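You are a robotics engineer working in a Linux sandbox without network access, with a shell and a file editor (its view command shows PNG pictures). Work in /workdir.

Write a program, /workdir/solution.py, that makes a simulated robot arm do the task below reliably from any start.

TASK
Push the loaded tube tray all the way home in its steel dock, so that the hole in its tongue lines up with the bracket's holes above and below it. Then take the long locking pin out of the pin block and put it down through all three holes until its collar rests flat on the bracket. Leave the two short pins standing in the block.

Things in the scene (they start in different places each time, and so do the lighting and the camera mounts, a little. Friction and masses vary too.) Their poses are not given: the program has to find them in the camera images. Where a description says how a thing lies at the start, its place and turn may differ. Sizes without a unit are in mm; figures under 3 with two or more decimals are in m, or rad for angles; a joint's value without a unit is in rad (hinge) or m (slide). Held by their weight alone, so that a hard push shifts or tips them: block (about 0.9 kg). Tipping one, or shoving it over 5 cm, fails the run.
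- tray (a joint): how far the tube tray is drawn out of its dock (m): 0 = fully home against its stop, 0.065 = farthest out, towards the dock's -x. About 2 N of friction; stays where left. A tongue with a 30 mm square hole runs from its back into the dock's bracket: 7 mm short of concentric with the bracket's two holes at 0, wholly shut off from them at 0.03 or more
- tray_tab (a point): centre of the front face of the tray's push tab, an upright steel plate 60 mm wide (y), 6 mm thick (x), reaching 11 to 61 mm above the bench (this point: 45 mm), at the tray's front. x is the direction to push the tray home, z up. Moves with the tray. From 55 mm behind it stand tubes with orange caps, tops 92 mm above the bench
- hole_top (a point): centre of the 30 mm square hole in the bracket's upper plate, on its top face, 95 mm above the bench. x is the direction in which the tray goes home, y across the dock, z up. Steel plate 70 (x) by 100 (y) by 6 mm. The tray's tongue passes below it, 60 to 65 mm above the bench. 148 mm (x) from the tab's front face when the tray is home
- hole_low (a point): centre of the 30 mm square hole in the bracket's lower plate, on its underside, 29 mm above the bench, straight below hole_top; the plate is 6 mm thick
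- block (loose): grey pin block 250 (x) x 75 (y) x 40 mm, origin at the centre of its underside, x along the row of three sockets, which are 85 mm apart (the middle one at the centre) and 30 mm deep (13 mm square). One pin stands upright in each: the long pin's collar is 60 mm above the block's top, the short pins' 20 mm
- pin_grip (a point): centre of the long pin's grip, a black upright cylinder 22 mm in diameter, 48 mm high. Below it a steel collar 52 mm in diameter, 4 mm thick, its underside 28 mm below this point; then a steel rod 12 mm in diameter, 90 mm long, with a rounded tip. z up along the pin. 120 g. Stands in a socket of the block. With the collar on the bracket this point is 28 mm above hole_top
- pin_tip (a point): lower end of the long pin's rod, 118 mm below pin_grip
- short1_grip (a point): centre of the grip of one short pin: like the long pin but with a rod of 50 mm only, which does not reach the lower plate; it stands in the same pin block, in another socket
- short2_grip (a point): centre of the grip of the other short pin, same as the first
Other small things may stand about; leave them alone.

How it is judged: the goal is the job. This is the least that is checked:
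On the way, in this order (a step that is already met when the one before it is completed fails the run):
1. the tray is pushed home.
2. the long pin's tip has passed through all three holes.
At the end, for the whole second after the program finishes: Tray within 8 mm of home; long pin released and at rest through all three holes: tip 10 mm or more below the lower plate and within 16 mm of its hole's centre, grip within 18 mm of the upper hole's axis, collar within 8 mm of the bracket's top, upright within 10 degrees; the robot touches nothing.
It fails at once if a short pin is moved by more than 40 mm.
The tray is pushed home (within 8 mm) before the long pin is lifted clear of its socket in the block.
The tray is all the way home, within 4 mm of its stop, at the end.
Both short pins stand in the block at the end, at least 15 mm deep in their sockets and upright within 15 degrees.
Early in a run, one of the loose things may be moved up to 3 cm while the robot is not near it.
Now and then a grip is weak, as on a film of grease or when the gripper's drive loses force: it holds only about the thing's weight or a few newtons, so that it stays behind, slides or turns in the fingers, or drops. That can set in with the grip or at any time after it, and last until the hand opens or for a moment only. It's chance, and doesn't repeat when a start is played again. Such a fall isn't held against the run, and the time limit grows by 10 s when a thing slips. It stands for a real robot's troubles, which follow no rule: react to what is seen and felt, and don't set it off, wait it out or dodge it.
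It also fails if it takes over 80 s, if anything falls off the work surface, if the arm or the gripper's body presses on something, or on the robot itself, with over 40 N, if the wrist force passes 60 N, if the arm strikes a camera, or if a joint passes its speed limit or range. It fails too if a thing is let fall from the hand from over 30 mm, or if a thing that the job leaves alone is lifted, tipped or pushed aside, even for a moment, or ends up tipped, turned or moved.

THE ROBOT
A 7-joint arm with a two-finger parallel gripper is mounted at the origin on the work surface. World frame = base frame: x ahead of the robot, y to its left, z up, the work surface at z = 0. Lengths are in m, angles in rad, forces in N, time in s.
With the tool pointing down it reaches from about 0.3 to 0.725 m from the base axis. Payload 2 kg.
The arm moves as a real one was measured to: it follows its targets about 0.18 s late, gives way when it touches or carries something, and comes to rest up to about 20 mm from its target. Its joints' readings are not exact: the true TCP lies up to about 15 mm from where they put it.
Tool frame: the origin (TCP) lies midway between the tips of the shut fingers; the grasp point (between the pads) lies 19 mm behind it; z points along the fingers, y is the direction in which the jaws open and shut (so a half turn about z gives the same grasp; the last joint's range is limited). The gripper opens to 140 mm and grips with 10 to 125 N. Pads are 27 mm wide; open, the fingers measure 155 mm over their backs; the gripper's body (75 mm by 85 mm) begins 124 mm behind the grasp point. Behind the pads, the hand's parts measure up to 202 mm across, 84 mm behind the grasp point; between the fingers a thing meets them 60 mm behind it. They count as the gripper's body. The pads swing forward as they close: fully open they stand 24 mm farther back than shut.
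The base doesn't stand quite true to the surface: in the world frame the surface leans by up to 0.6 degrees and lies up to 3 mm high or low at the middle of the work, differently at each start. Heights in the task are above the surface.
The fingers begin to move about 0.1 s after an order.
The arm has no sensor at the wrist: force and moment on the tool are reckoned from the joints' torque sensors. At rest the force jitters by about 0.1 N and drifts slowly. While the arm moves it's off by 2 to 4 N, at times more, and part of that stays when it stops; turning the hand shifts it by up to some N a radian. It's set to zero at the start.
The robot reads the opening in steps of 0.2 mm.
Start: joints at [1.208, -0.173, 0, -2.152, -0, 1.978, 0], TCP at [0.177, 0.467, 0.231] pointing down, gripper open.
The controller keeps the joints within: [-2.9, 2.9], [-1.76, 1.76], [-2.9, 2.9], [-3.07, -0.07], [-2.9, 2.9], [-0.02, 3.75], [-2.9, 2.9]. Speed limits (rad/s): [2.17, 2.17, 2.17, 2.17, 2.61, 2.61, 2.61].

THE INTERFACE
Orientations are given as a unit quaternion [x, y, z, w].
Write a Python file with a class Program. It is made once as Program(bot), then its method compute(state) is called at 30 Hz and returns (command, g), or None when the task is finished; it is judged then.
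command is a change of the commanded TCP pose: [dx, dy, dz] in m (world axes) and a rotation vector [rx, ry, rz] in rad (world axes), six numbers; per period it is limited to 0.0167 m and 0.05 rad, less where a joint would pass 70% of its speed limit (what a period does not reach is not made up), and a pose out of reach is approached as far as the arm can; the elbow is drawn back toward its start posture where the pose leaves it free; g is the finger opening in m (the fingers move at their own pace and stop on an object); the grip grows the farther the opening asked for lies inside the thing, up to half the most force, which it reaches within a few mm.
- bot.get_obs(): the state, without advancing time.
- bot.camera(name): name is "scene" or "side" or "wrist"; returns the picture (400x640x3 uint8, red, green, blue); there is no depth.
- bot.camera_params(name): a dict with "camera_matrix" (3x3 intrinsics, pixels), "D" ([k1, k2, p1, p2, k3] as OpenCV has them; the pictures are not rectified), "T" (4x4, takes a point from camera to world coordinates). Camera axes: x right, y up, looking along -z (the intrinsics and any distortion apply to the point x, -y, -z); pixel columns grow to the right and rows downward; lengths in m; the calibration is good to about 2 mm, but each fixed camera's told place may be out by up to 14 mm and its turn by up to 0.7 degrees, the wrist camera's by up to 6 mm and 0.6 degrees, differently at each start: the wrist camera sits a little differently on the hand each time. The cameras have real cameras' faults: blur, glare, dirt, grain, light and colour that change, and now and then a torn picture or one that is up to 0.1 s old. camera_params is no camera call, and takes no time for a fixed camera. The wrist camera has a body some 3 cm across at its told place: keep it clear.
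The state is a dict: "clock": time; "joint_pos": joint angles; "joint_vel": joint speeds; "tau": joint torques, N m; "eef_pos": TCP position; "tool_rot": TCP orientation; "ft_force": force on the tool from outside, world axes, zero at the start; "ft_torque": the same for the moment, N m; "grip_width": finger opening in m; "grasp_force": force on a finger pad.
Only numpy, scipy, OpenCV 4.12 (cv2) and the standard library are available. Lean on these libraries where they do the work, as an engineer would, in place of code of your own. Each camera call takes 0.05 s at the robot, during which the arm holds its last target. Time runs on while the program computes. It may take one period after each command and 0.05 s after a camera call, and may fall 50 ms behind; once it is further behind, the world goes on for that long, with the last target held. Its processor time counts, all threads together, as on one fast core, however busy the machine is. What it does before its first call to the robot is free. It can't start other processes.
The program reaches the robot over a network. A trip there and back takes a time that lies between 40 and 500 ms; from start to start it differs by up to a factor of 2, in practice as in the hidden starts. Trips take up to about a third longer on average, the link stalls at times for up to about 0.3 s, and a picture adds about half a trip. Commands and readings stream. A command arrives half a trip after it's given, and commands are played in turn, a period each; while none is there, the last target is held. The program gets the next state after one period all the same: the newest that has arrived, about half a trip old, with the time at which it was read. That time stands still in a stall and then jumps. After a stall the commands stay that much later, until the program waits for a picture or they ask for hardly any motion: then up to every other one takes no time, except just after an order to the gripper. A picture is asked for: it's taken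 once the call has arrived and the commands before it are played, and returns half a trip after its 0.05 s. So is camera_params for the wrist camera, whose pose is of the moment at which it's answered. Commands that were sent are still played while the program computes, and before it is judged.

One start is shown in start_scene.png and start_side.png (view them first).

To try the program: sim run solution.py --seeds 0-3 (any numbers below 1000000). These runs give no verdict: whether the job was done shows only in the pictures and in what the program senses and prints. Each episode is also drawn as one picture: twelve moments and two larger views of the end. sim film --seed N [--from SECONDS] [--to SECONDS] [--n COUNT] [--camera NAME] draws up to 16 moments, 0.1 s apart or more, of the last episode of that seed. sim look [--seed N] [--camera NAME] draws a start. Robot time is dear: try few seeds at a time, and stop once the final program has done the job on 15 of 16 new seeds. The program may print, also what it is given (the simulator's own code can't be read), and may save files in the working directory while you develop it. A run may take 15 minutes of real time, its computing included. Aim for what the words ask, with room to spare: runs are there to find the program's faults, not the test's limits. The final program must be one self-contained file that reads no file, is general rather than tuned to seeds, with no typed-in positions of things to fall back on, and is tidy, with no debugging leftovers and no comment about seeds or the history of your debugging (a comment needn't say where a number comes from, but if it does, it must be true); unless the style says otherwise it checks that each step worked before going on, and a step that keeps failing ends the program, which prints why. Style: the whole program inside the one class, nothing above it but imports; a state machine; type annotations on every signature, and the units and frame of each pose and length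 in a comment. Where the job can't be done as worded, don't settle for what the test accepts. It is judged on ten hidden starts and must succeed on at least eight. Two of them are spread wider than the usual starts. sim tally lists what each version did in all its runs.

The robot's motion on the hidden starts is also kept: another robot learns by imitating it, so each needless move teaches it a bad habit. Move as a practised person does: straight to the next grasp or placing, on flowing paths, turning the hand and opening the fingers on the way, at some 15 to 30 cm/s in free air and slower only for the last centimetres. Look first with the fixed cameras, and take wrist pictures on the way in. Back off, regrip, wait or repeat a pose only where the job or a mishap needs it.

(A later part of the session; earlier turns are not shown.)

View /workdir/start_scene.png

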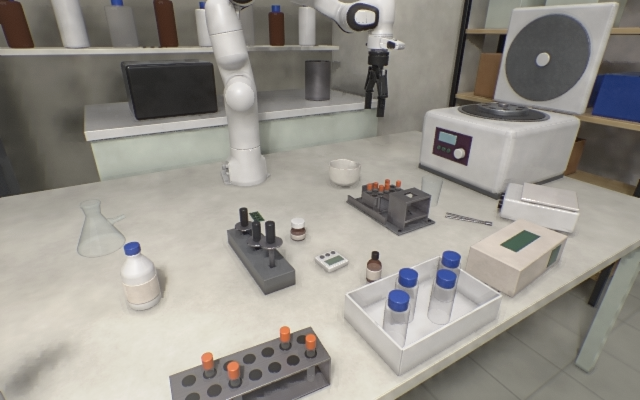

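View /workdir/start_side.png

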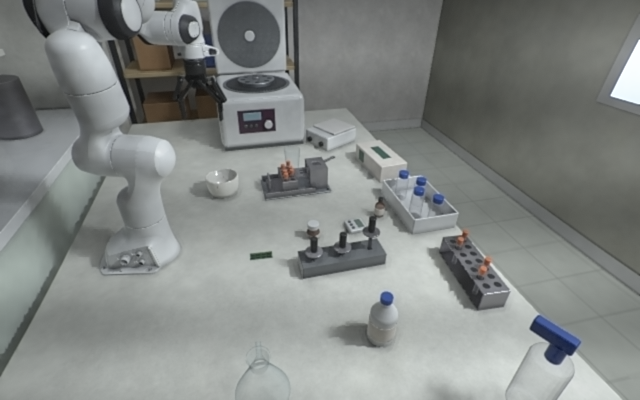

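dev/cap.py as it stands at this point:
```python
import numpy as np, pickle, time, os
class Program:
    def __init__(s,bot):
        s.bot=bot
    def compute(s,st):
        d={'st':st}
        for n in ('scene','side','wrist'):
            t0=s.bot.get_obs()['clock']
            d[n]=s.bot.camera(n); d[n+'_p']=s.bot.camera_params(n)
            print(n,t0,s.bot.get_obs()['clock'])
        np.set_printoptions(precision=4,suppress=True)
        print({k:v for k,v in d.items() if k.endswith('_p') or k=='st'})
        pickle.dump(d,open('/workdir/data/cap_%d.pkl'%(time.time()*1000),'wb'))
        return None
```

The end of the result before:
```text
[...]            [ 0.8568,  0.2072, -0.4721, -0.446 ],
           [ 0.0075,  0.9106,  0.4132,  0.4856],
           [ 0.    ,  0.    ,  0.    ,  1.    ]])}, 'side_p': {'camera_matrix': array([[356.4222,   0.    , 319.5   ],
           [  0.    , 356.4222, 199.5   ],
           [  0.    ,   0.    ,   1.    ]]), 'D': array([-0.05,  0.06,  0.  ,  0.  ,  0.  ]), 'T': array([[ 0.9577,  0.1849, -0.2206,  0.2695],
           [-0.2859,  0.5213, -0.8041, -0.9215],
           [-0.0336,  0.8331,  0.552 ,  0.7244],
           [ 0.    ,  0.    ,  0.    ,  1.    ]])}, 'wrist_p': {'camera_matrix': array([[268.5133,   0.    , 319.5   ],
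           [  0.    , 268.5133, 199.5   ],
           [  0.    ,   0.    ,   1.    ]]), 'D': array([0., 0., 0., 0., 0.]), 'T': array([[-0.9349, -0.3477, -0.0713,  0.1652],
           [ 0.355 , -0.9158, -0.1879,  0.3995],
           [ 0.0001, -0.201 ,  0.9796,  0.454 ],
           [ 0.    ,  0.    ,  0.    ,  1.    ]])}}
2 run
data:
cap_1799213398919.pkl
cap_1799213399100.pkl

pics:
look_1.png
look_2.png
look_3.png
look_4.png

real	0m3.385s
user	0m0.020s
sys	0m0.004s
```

```bash
cd /workdir; sed -i '/print/d' dev/cap.py; sim run dev/cap.py --seeds 2-23 | grep -c ran; cat > dev/common.py <<'E'
import numpy as np, pickle, glob, cv2
np.set_printoptions(precision=4,suppress=True,linewidth=160)
def caps(): return [pickle.load(open(f,'rb')) for f in sorted(glob.glob('/workdir/data/cap_*.pkl'))]
def save(p,im): cv2.imwrite(p,im[...,::-1])
def grid(ims,n):
    ims=list(ims)
    while len(ims)%n: ims.append(np.zeros_like(ims[0]))
    return np.vstack([np.hstack(ims[i:i+n]) for i in range(0,len(ims),n)])
E
cd dev; python3 -c "
from common import *
C=caps();print(len(C))
save('../pics/a.png',grid([cv2.resize(c['scene'][130:330,170:500],None,fx=1.5,fy=1.5,interpolation=cv2.INTER_CUBIC) for c in C],4))
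save('../pics/b.png',grid([cv2.resize(c['side'][120:320,170:500],None,fx=1.5,fy=1.5,interpolation=cv2.INTER_CUBIC) for c in C],4))
save('../pics/c.png',grid([cv2.resize(c['wrist'],None,fx=.75,fy=.75) for c in C],4))
"; ls ../pics
```

View /workdir/pics/a.png

View /workdir/pics/b.png

View /workdir/pics/c.png

```text
22
24
a.png
b.png
c.png
look_1.png
look_2.png
look_3.png
look_4.png
```

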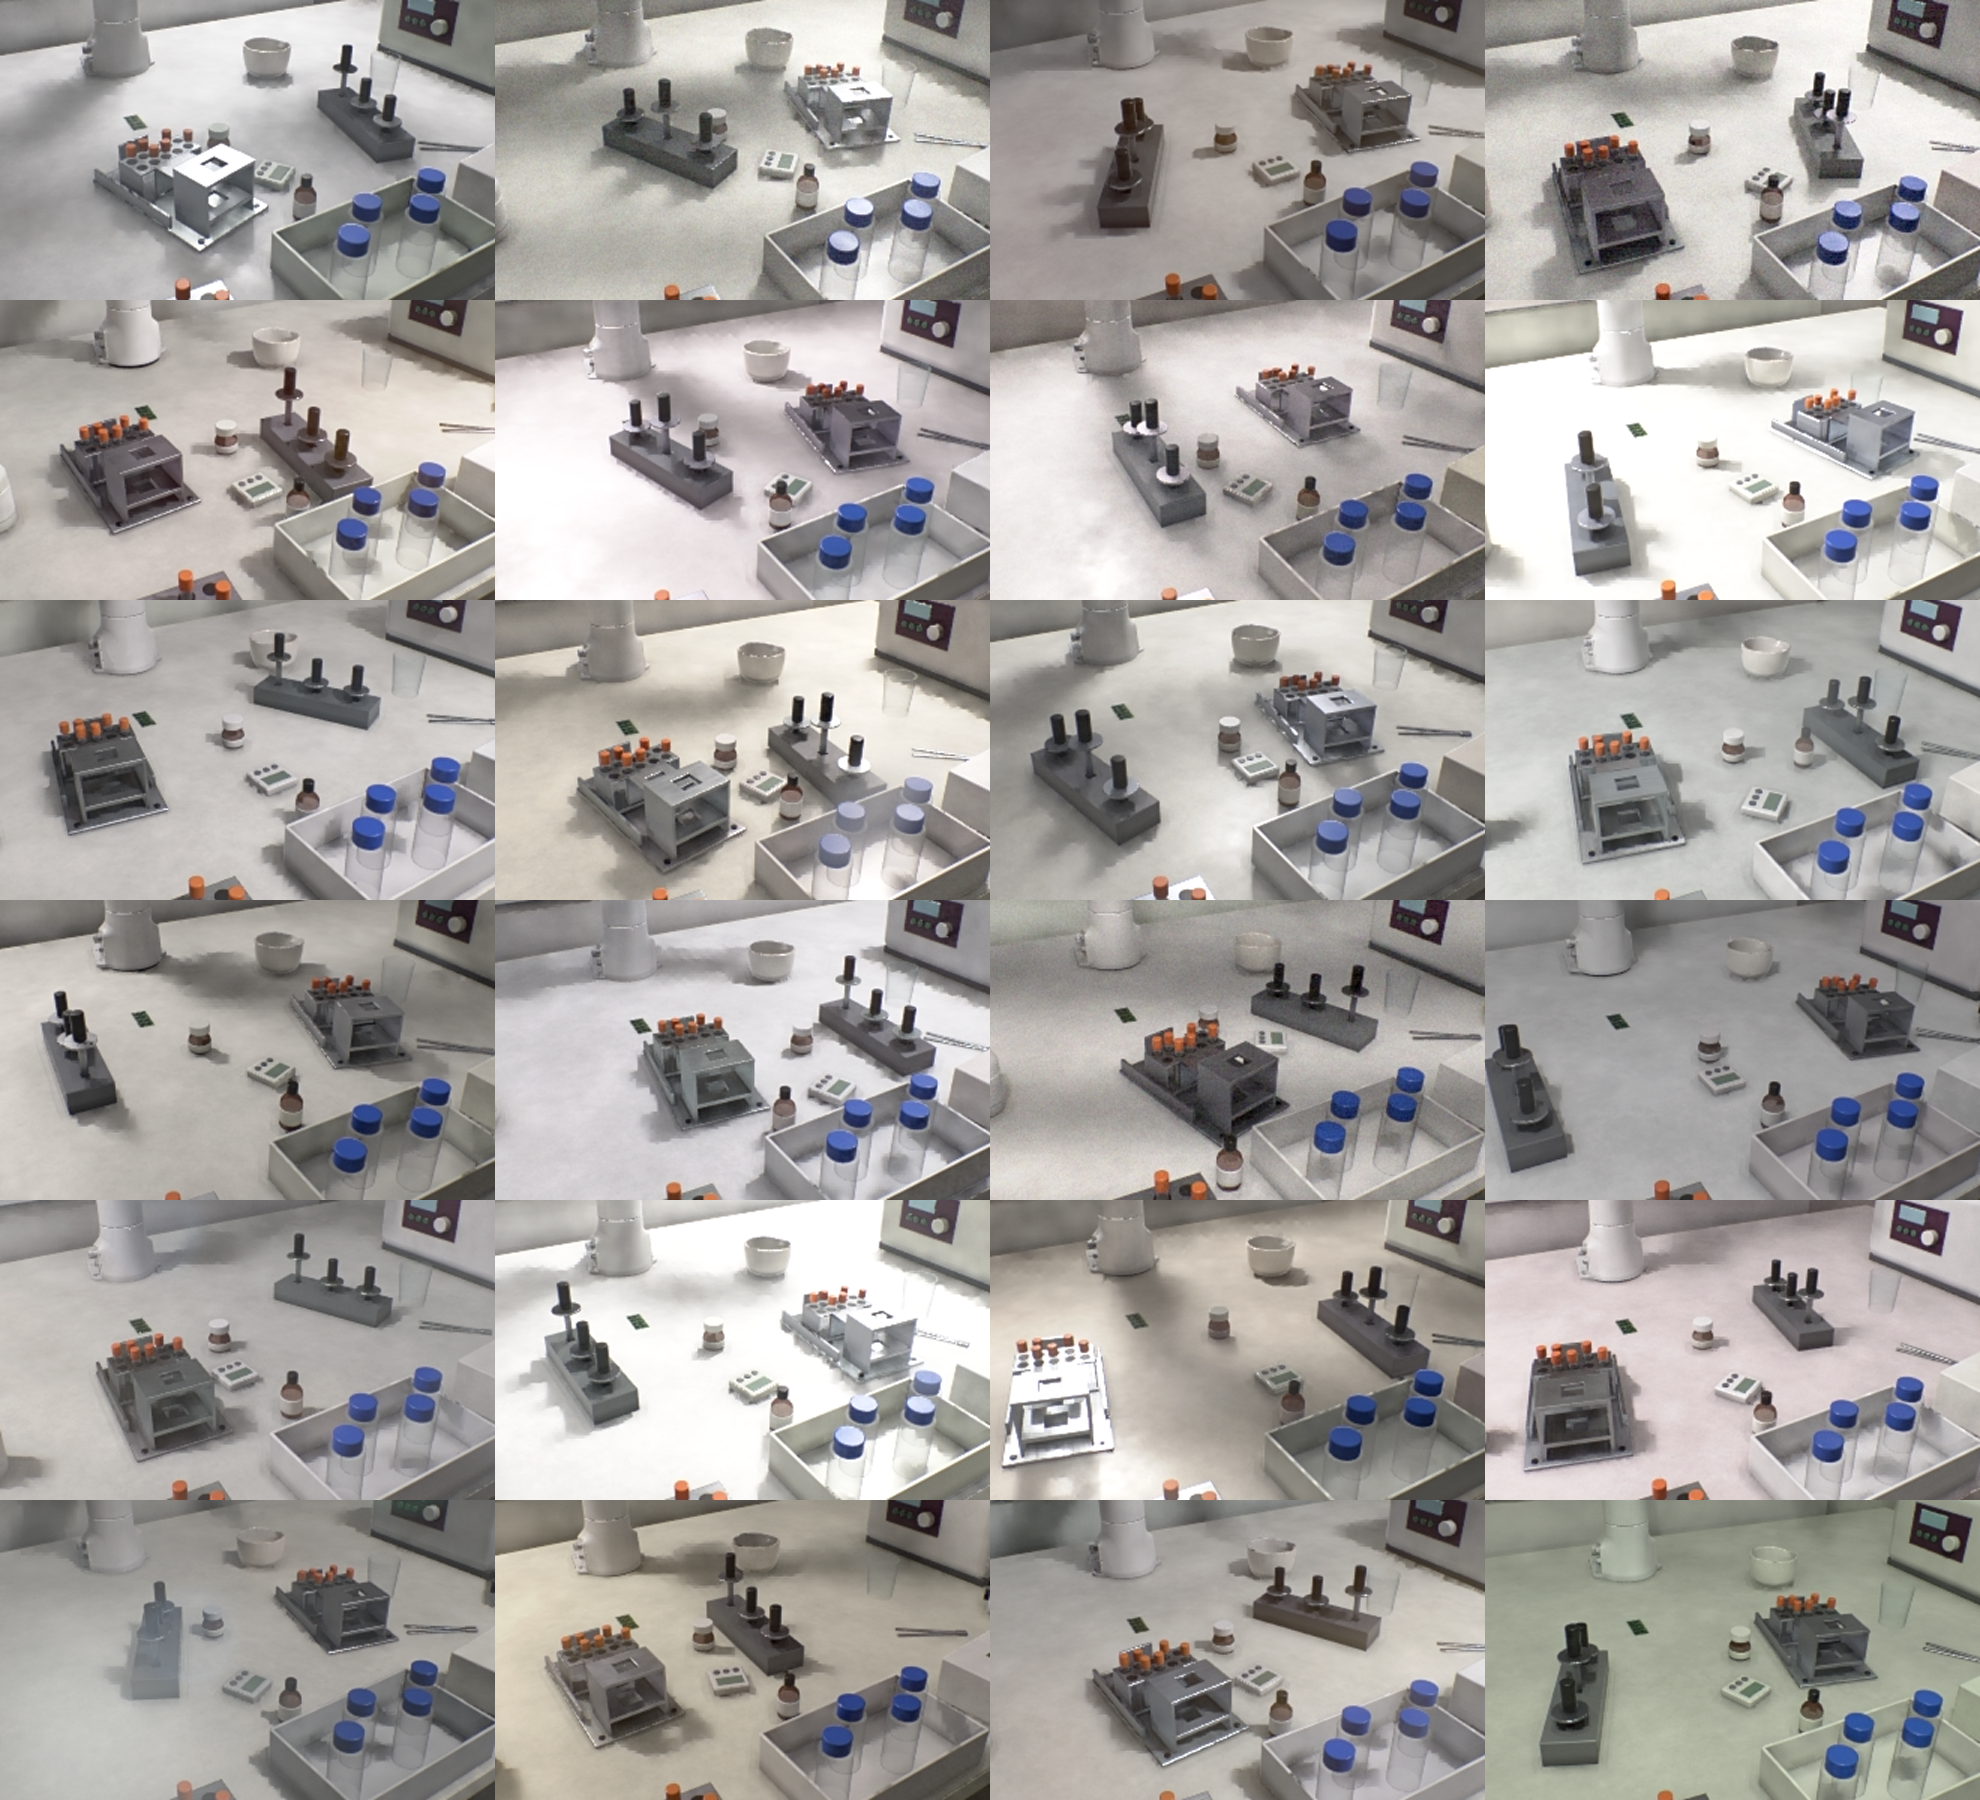

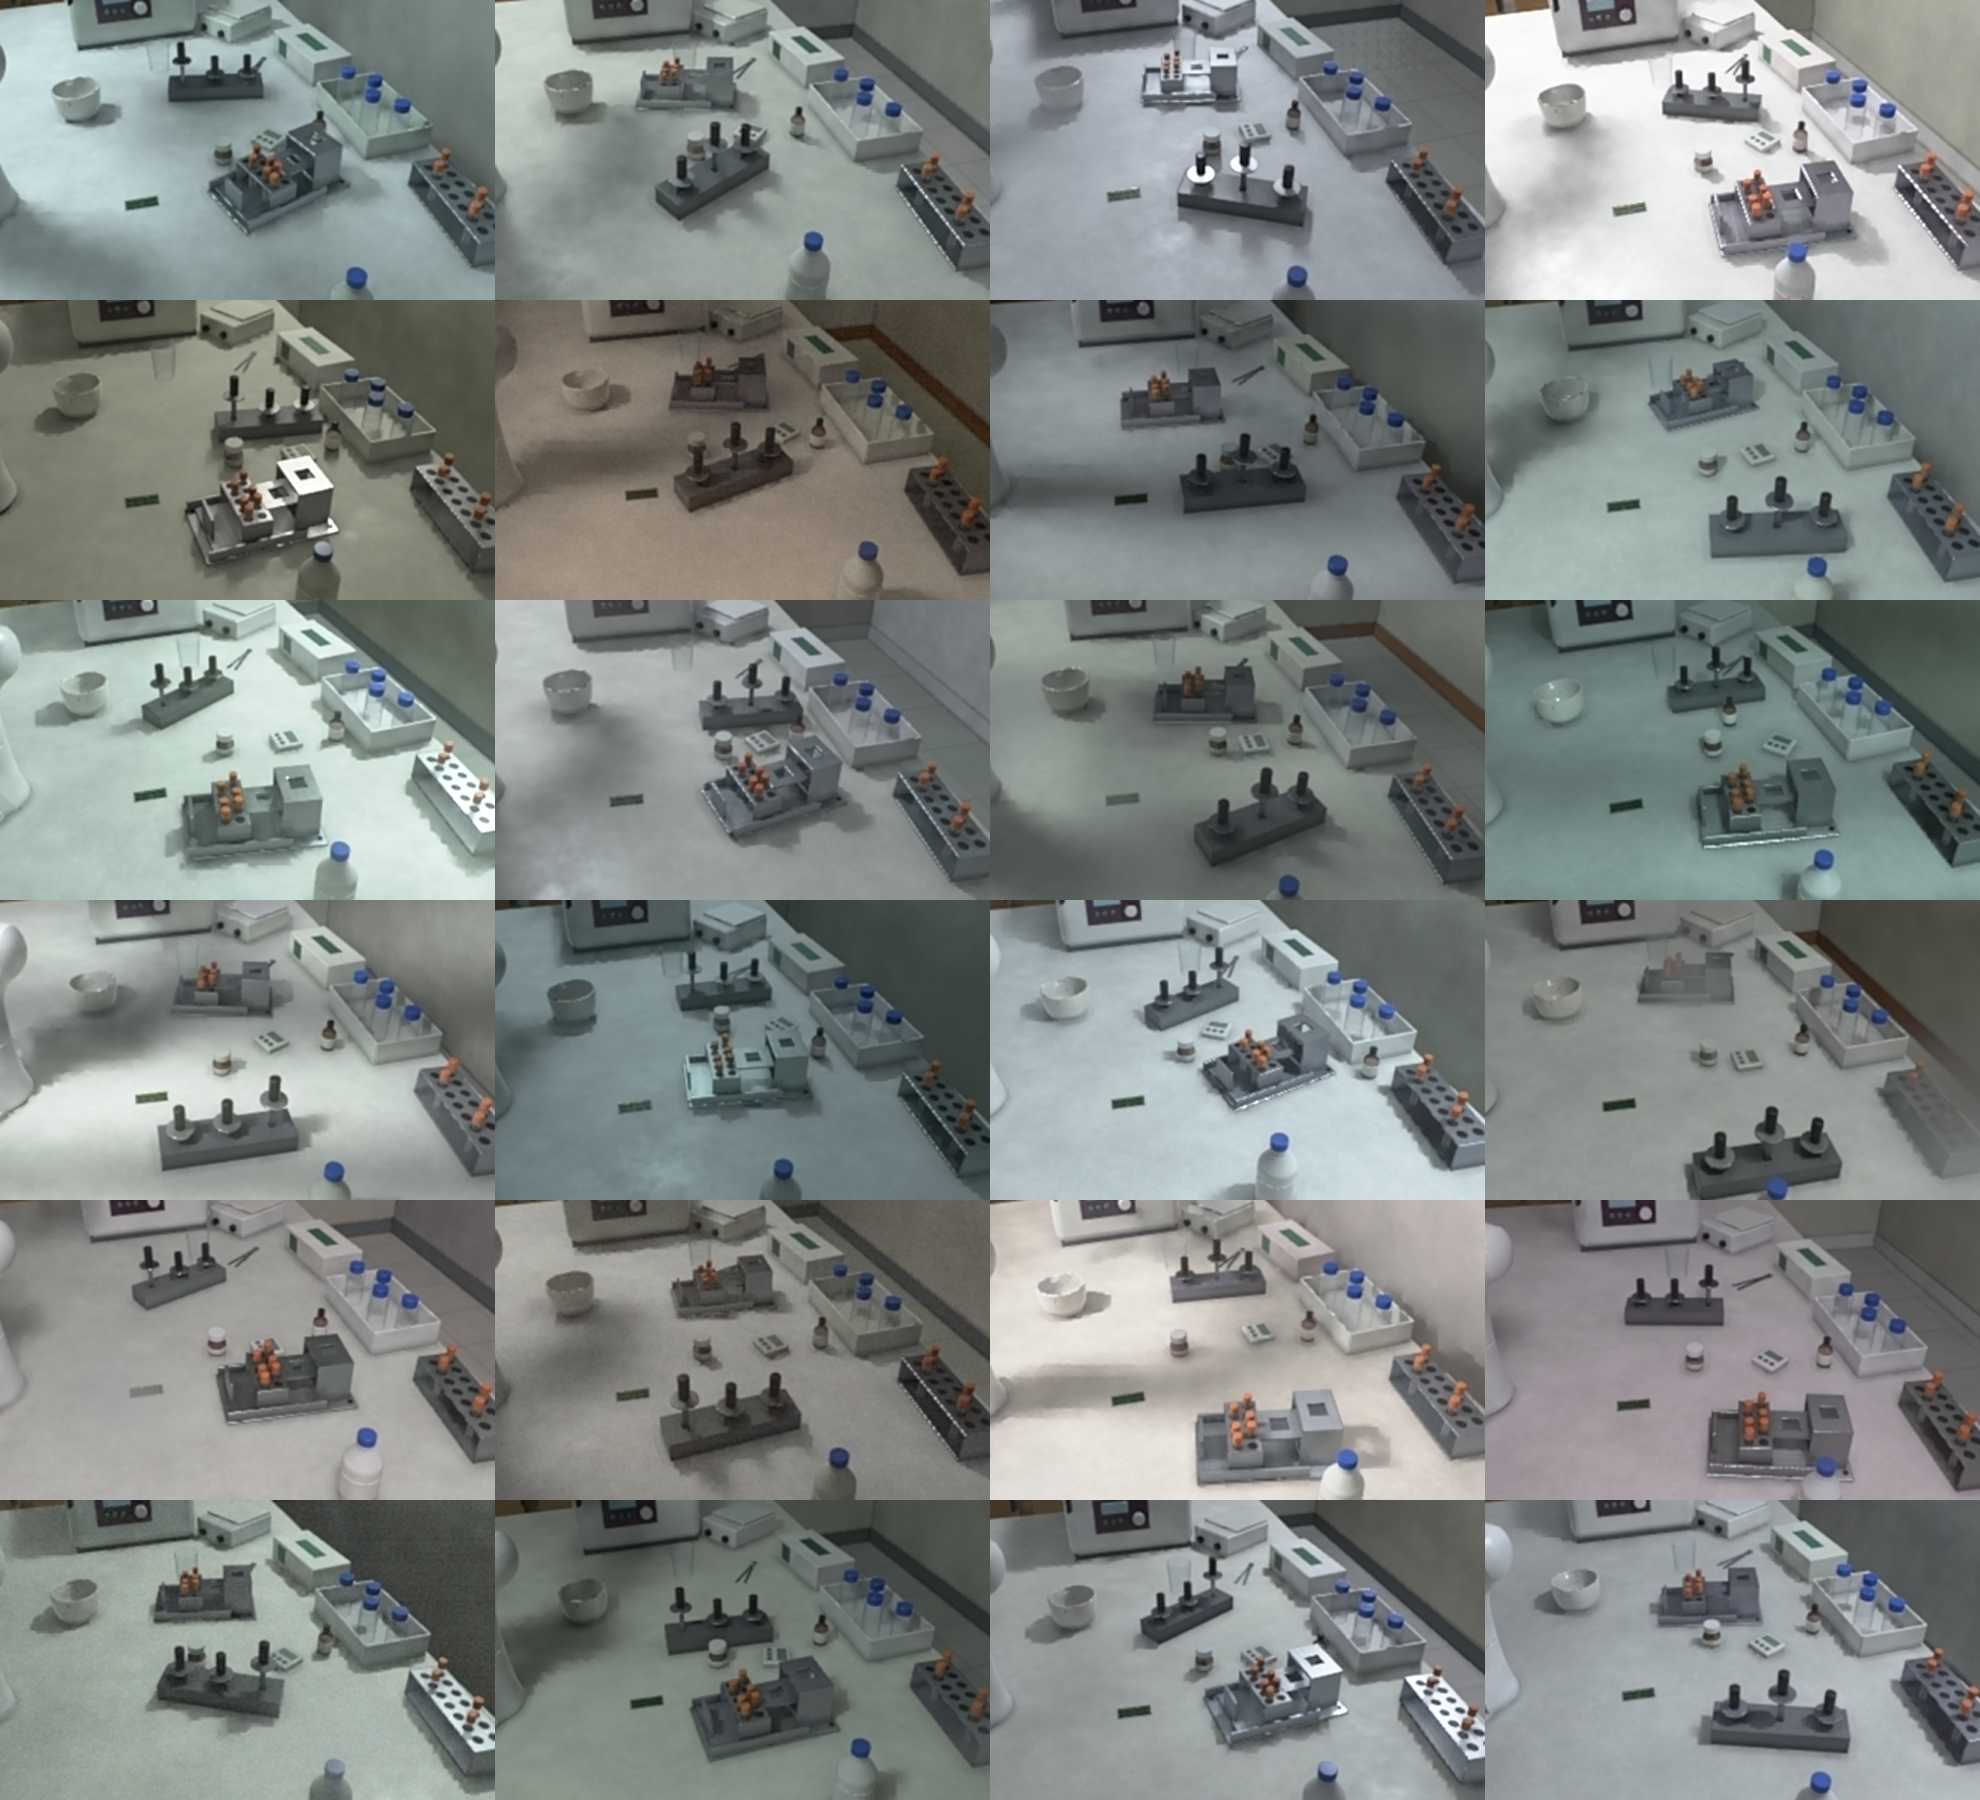

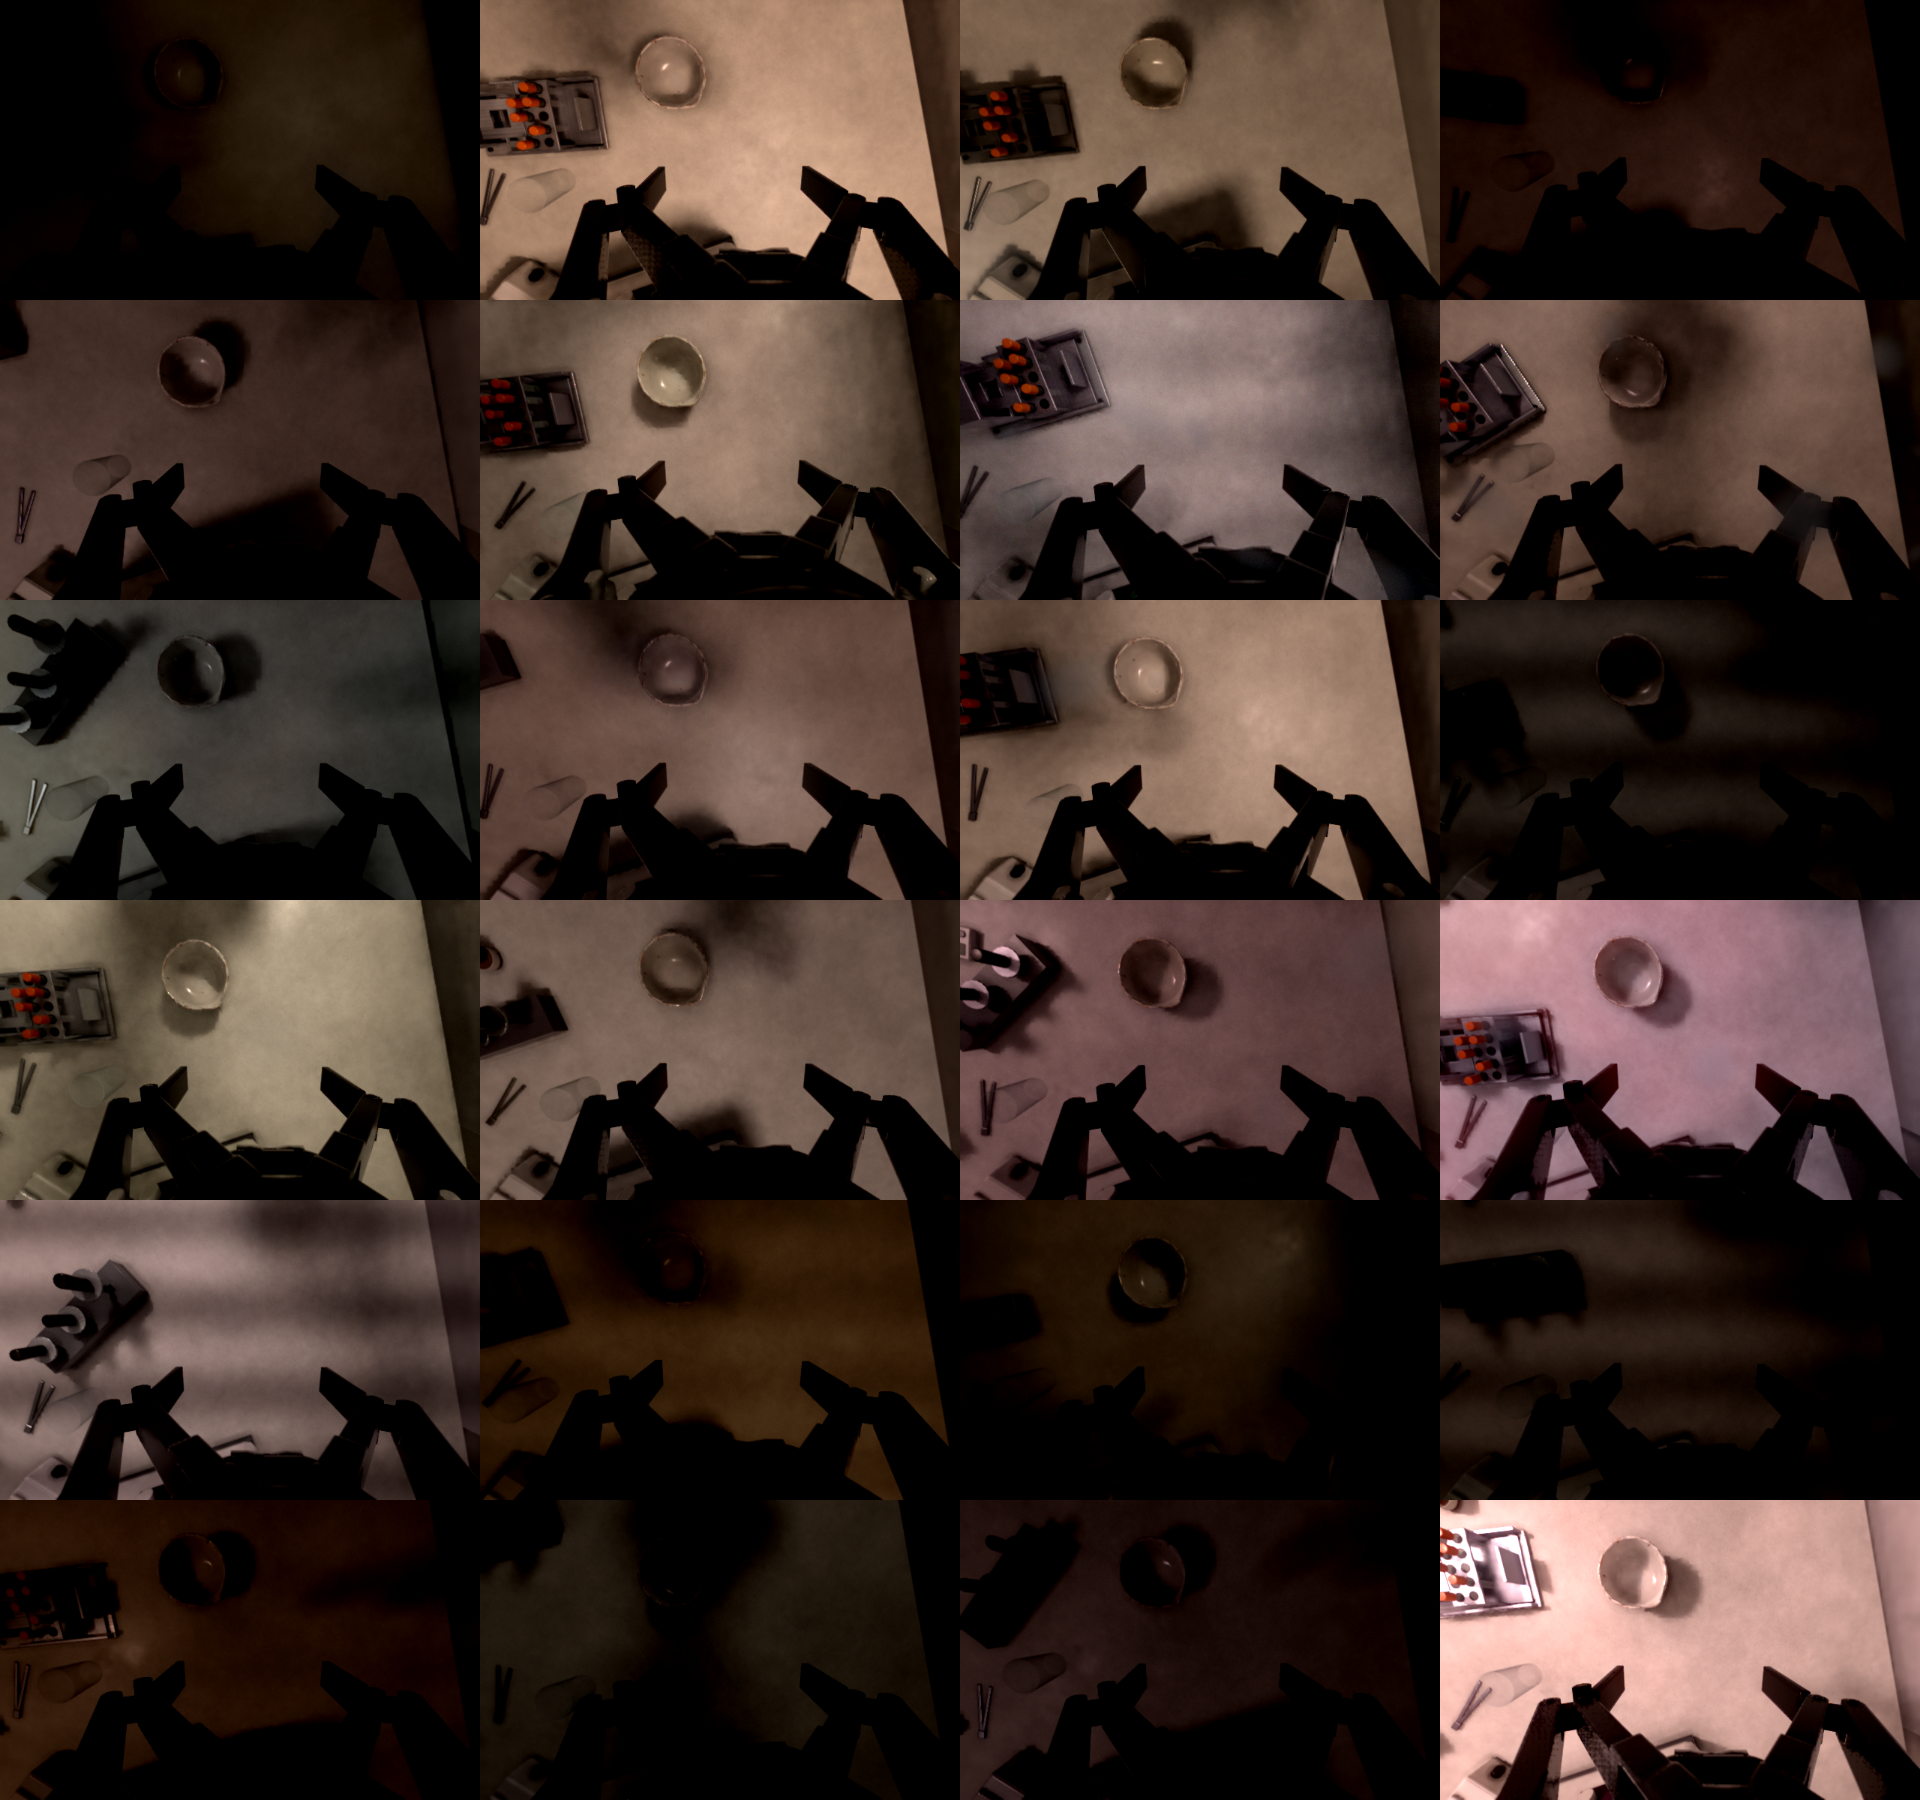

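```bash
cd /workdir/dev; python3 -c "
from common import *
C=caps()
def b(im):
    f=im.astype(np.float32); f=np.log(f+2); f=(f-np.log(2))/(np.percentile(f,99)-np.log(2)); return (np.clip(f,0,1)*255).astype(np.uint8)
save('../pics/c.png',grid([b(C[i]['wrist']) for i in (0,3,11,17,18,19,20,21,22)],3))
for i in (0,3,20,21): print(np.percentile(C[i]['wrist'],[10,50,90,99],axis=(0,1)))
save('../pics/a.png',grid([cv2.resize(C[0]['scene'][200:310,220:370],None,fx=6,fy=6,interpolation=cv2.INTER_CUBIC),cv2.resize(C[18]['scene'][205:315,150:300],None,fx=6,fy=6,interpolation=cv2.INTER_CUBIC),cv2.resize(C[4]['side'][205:315,275:425],None,fx=6,fy=6,interpolation=cv2.INTER_CUBIC),cv2.resize(C[18]['side'][210:320,290:440],None,fx=6,fy=6,interpolation=cv2.INTER_CUBIC)],2))
"
```

View /workdir/pics/c.png

View /workdir/pics/a.png

```text
[[ 0.  0.  0.]
 [ 4.  0.  0.]
 [40. 26. 10.]
 [46. 32. 18.]]
[[ 0.  0.  0.]
 [21.  2.  0.]
 [39. 16.  8.]
 [53. 29. 21.]]
[[ 0.  0.  0.]
 [21.  2.  0.]
 [46. 21.  5.]
 [59. 34. 16.]]
[[ 0.  0.  0.]
 [12.  4.  0.]
 [34. 24. 15.]
 [39. 29. 20.]]
```

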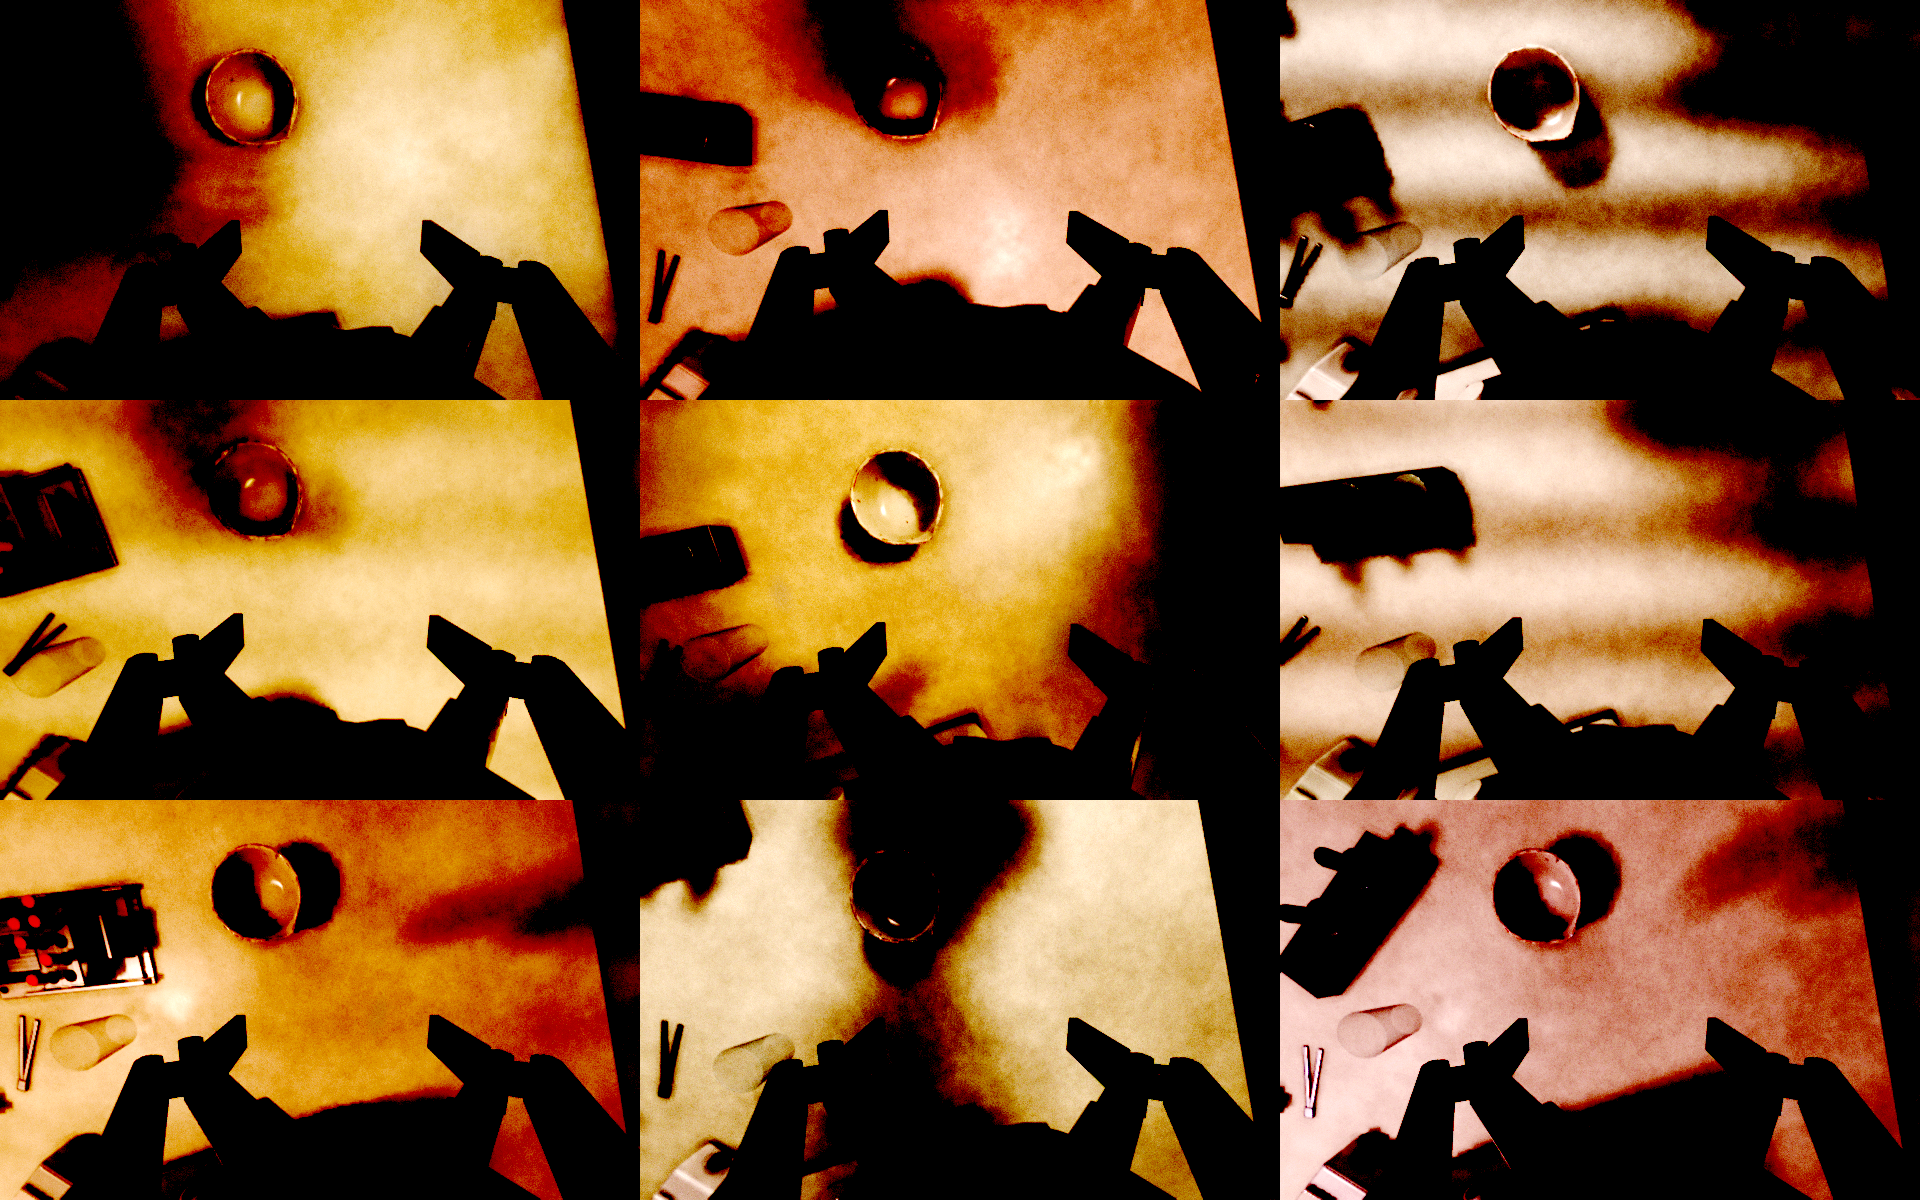

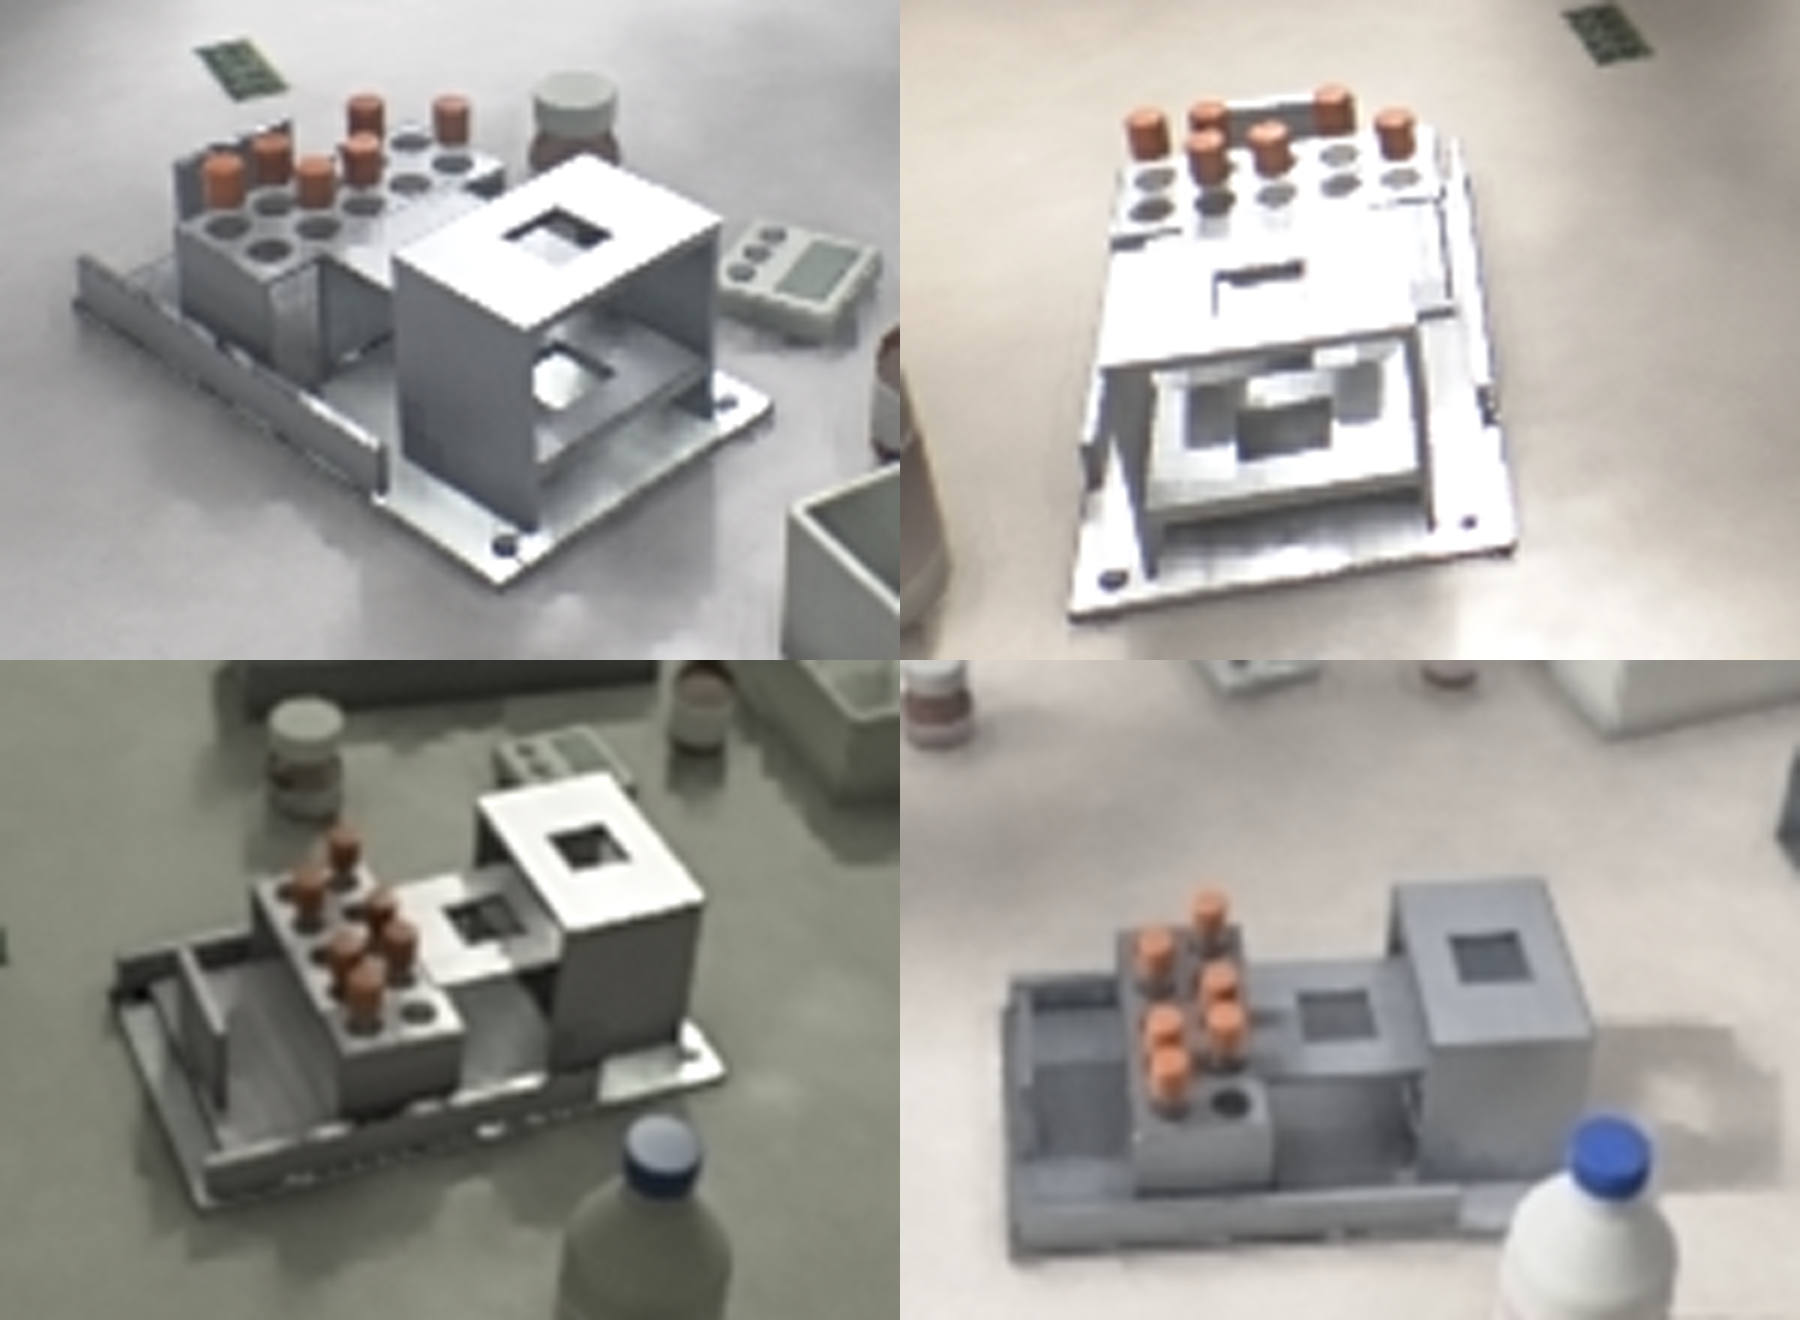

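```bash
cd /workdir/dev; cat >> common.py <<'E'
def proj(p,X):
    T=p['T']; X=np.asarray(X,float); c=(X-T[:3,3])@T[:3,:3]*[1,-1,-1]
    return cv2.projectPoints(c.reshape(-1,3),np.zeros(3),np.zeros(3),p['camera_matrix'],p['D'])[0].reshape(-1,2)
def back(p,uv,z):
    n=cv2.undistortPoints(np.array(uv,float).reshape(-1,1,2),p['camera_matrix'],p['D']).reshape(-1,2)
    d=np.c_[n[:,0],-n[:,1],-np.ones(len(n))]@p['T'][:3,:3].T; o=p['T'][:3,3]
    return o+d*((z-o[2])/d[:,2])[:,None]
E
python3 -c "
from common import *
C=caps()
f=lambda x,y,i:((x-495*(i%4))/1.5+170,(y-300*(i//4))/1.5+130)
print(back(C[1]['scene_p'],[f(857,92,1)],.095),back(C[1]['scene_p'],[f(825,70,1)],.09),back(C[1]['scene_p'],[f(665,92,1)],.128))
print(back(C[6]['scene_p'],[f(1324,385,6)],.095),back(C[6]['scene_p'],[f(1288,374,6)],.09),back(C[6]['scene_p'],[f(1151,411,6)],.128))
"
cat > explore.py <<'E'
import numpy as np, pickle, time
from scipy.spatial.transform import Rotation as R
class Program:
    def __init__(s,bot):
        s.bot=bot; s.log=[]; s.shots=[]; s.gen=None; s.g=.14
    def compute(s,st):
        s.st=st
        if s.gen is None:
            s.p=st['eef_pos'].copy(); s.r=R.from_quat(st['tool_rot']); s.gen=s.run()
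        try: c=next(s.gen)
        except StopIteration:
            pickle.dump((s.log,s.shots),open('/workdir/data/ex_%d.pkl'%(time.time()*1000),'wb')); return None
        s.log.append((st,s.p.copy(),s.r.as_quat(),s.g)); return c,s.g
    def go(s,p,yaw,wait=.7):
        p0=s.p.copy(); r0=s.r; r1=R.from_euler('z',yaw)*R.from_quat([1,0,0,0]); rv=(r1*r0.inv()).as_rotvec()
        n=int(30*max(np.linalg.norm(p-p0)/.17,np.linalg.norm(rv)/.6,.6))
        for i in range(1,n+1):
            u=i/n; u=u**3*(10-15*u+6*u*u); q=p0+u*(p-p0); r=R.from_rotvec(u*rv)*r0
            c=np.r_[q-s.p,(r*s.r.inv()).as_rotvec()]; s.p=q; s.r=r; yield c
        for i in range(int(wait*30)): yield np.zeros(6)
    def shot(s):
        d={'st':s.st}
        for n in ('scene','side','wrist'):
            d[n]=s.bot.camera(n); d[n+'_p']=s.bot.camera_params(n)
        d['st2']=s.bot.get_obs(); s.shots.append(d)
    def run(s):
        s.shot()
        for p,yaw,g in [((.55,.2,.16),1.57,.14),((.45,.24,.15),0.6,.1),((.52,.28,.15),1.57,.06),((.52,.17,.15),0,.03),((.38,.2,.15),0,0.0),((.5,-.15,.2),0,.06),((.5,-.15,.2),-1.2,.022)]:
            s.g=g; yield from s.go(np.array(p),yaw); s.shot()
E
cd ..; sim run dev/explore.py --seeds 1; sim run dev/explore.py --seeds 20
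```

```text
[[0.5623 0.277  0.095 ]] [[0.4362 0.3015 0.09  ]] [[ 0.4495 -0.08    0.128 ]]
[[0.5273 0.2471 0.095 ]] [[0.4373 0.2265 0.09  ]] [[ 0.5249 -0.1214  0.128 ]]
seed 1: ran (26.72 s)
  peaks (forces smoothed over 0.04 s; joint_speed as a share of its limit): {'wrist_N': 1.95, 'joint_speed': 0.5}
seed 1 drawn, picture: /workdir/pics/film_25_1.png
1 run
seed 20: ran (28.63 s)
  peaks (forces smoothed over 0.04 s; joint_speed as a share of its limit): {'wrist_N': 2.43, 'joint_speed': 0.5}
seed 20 drawn, picture: /workdir/pics/film_26_20.png
1 run
```

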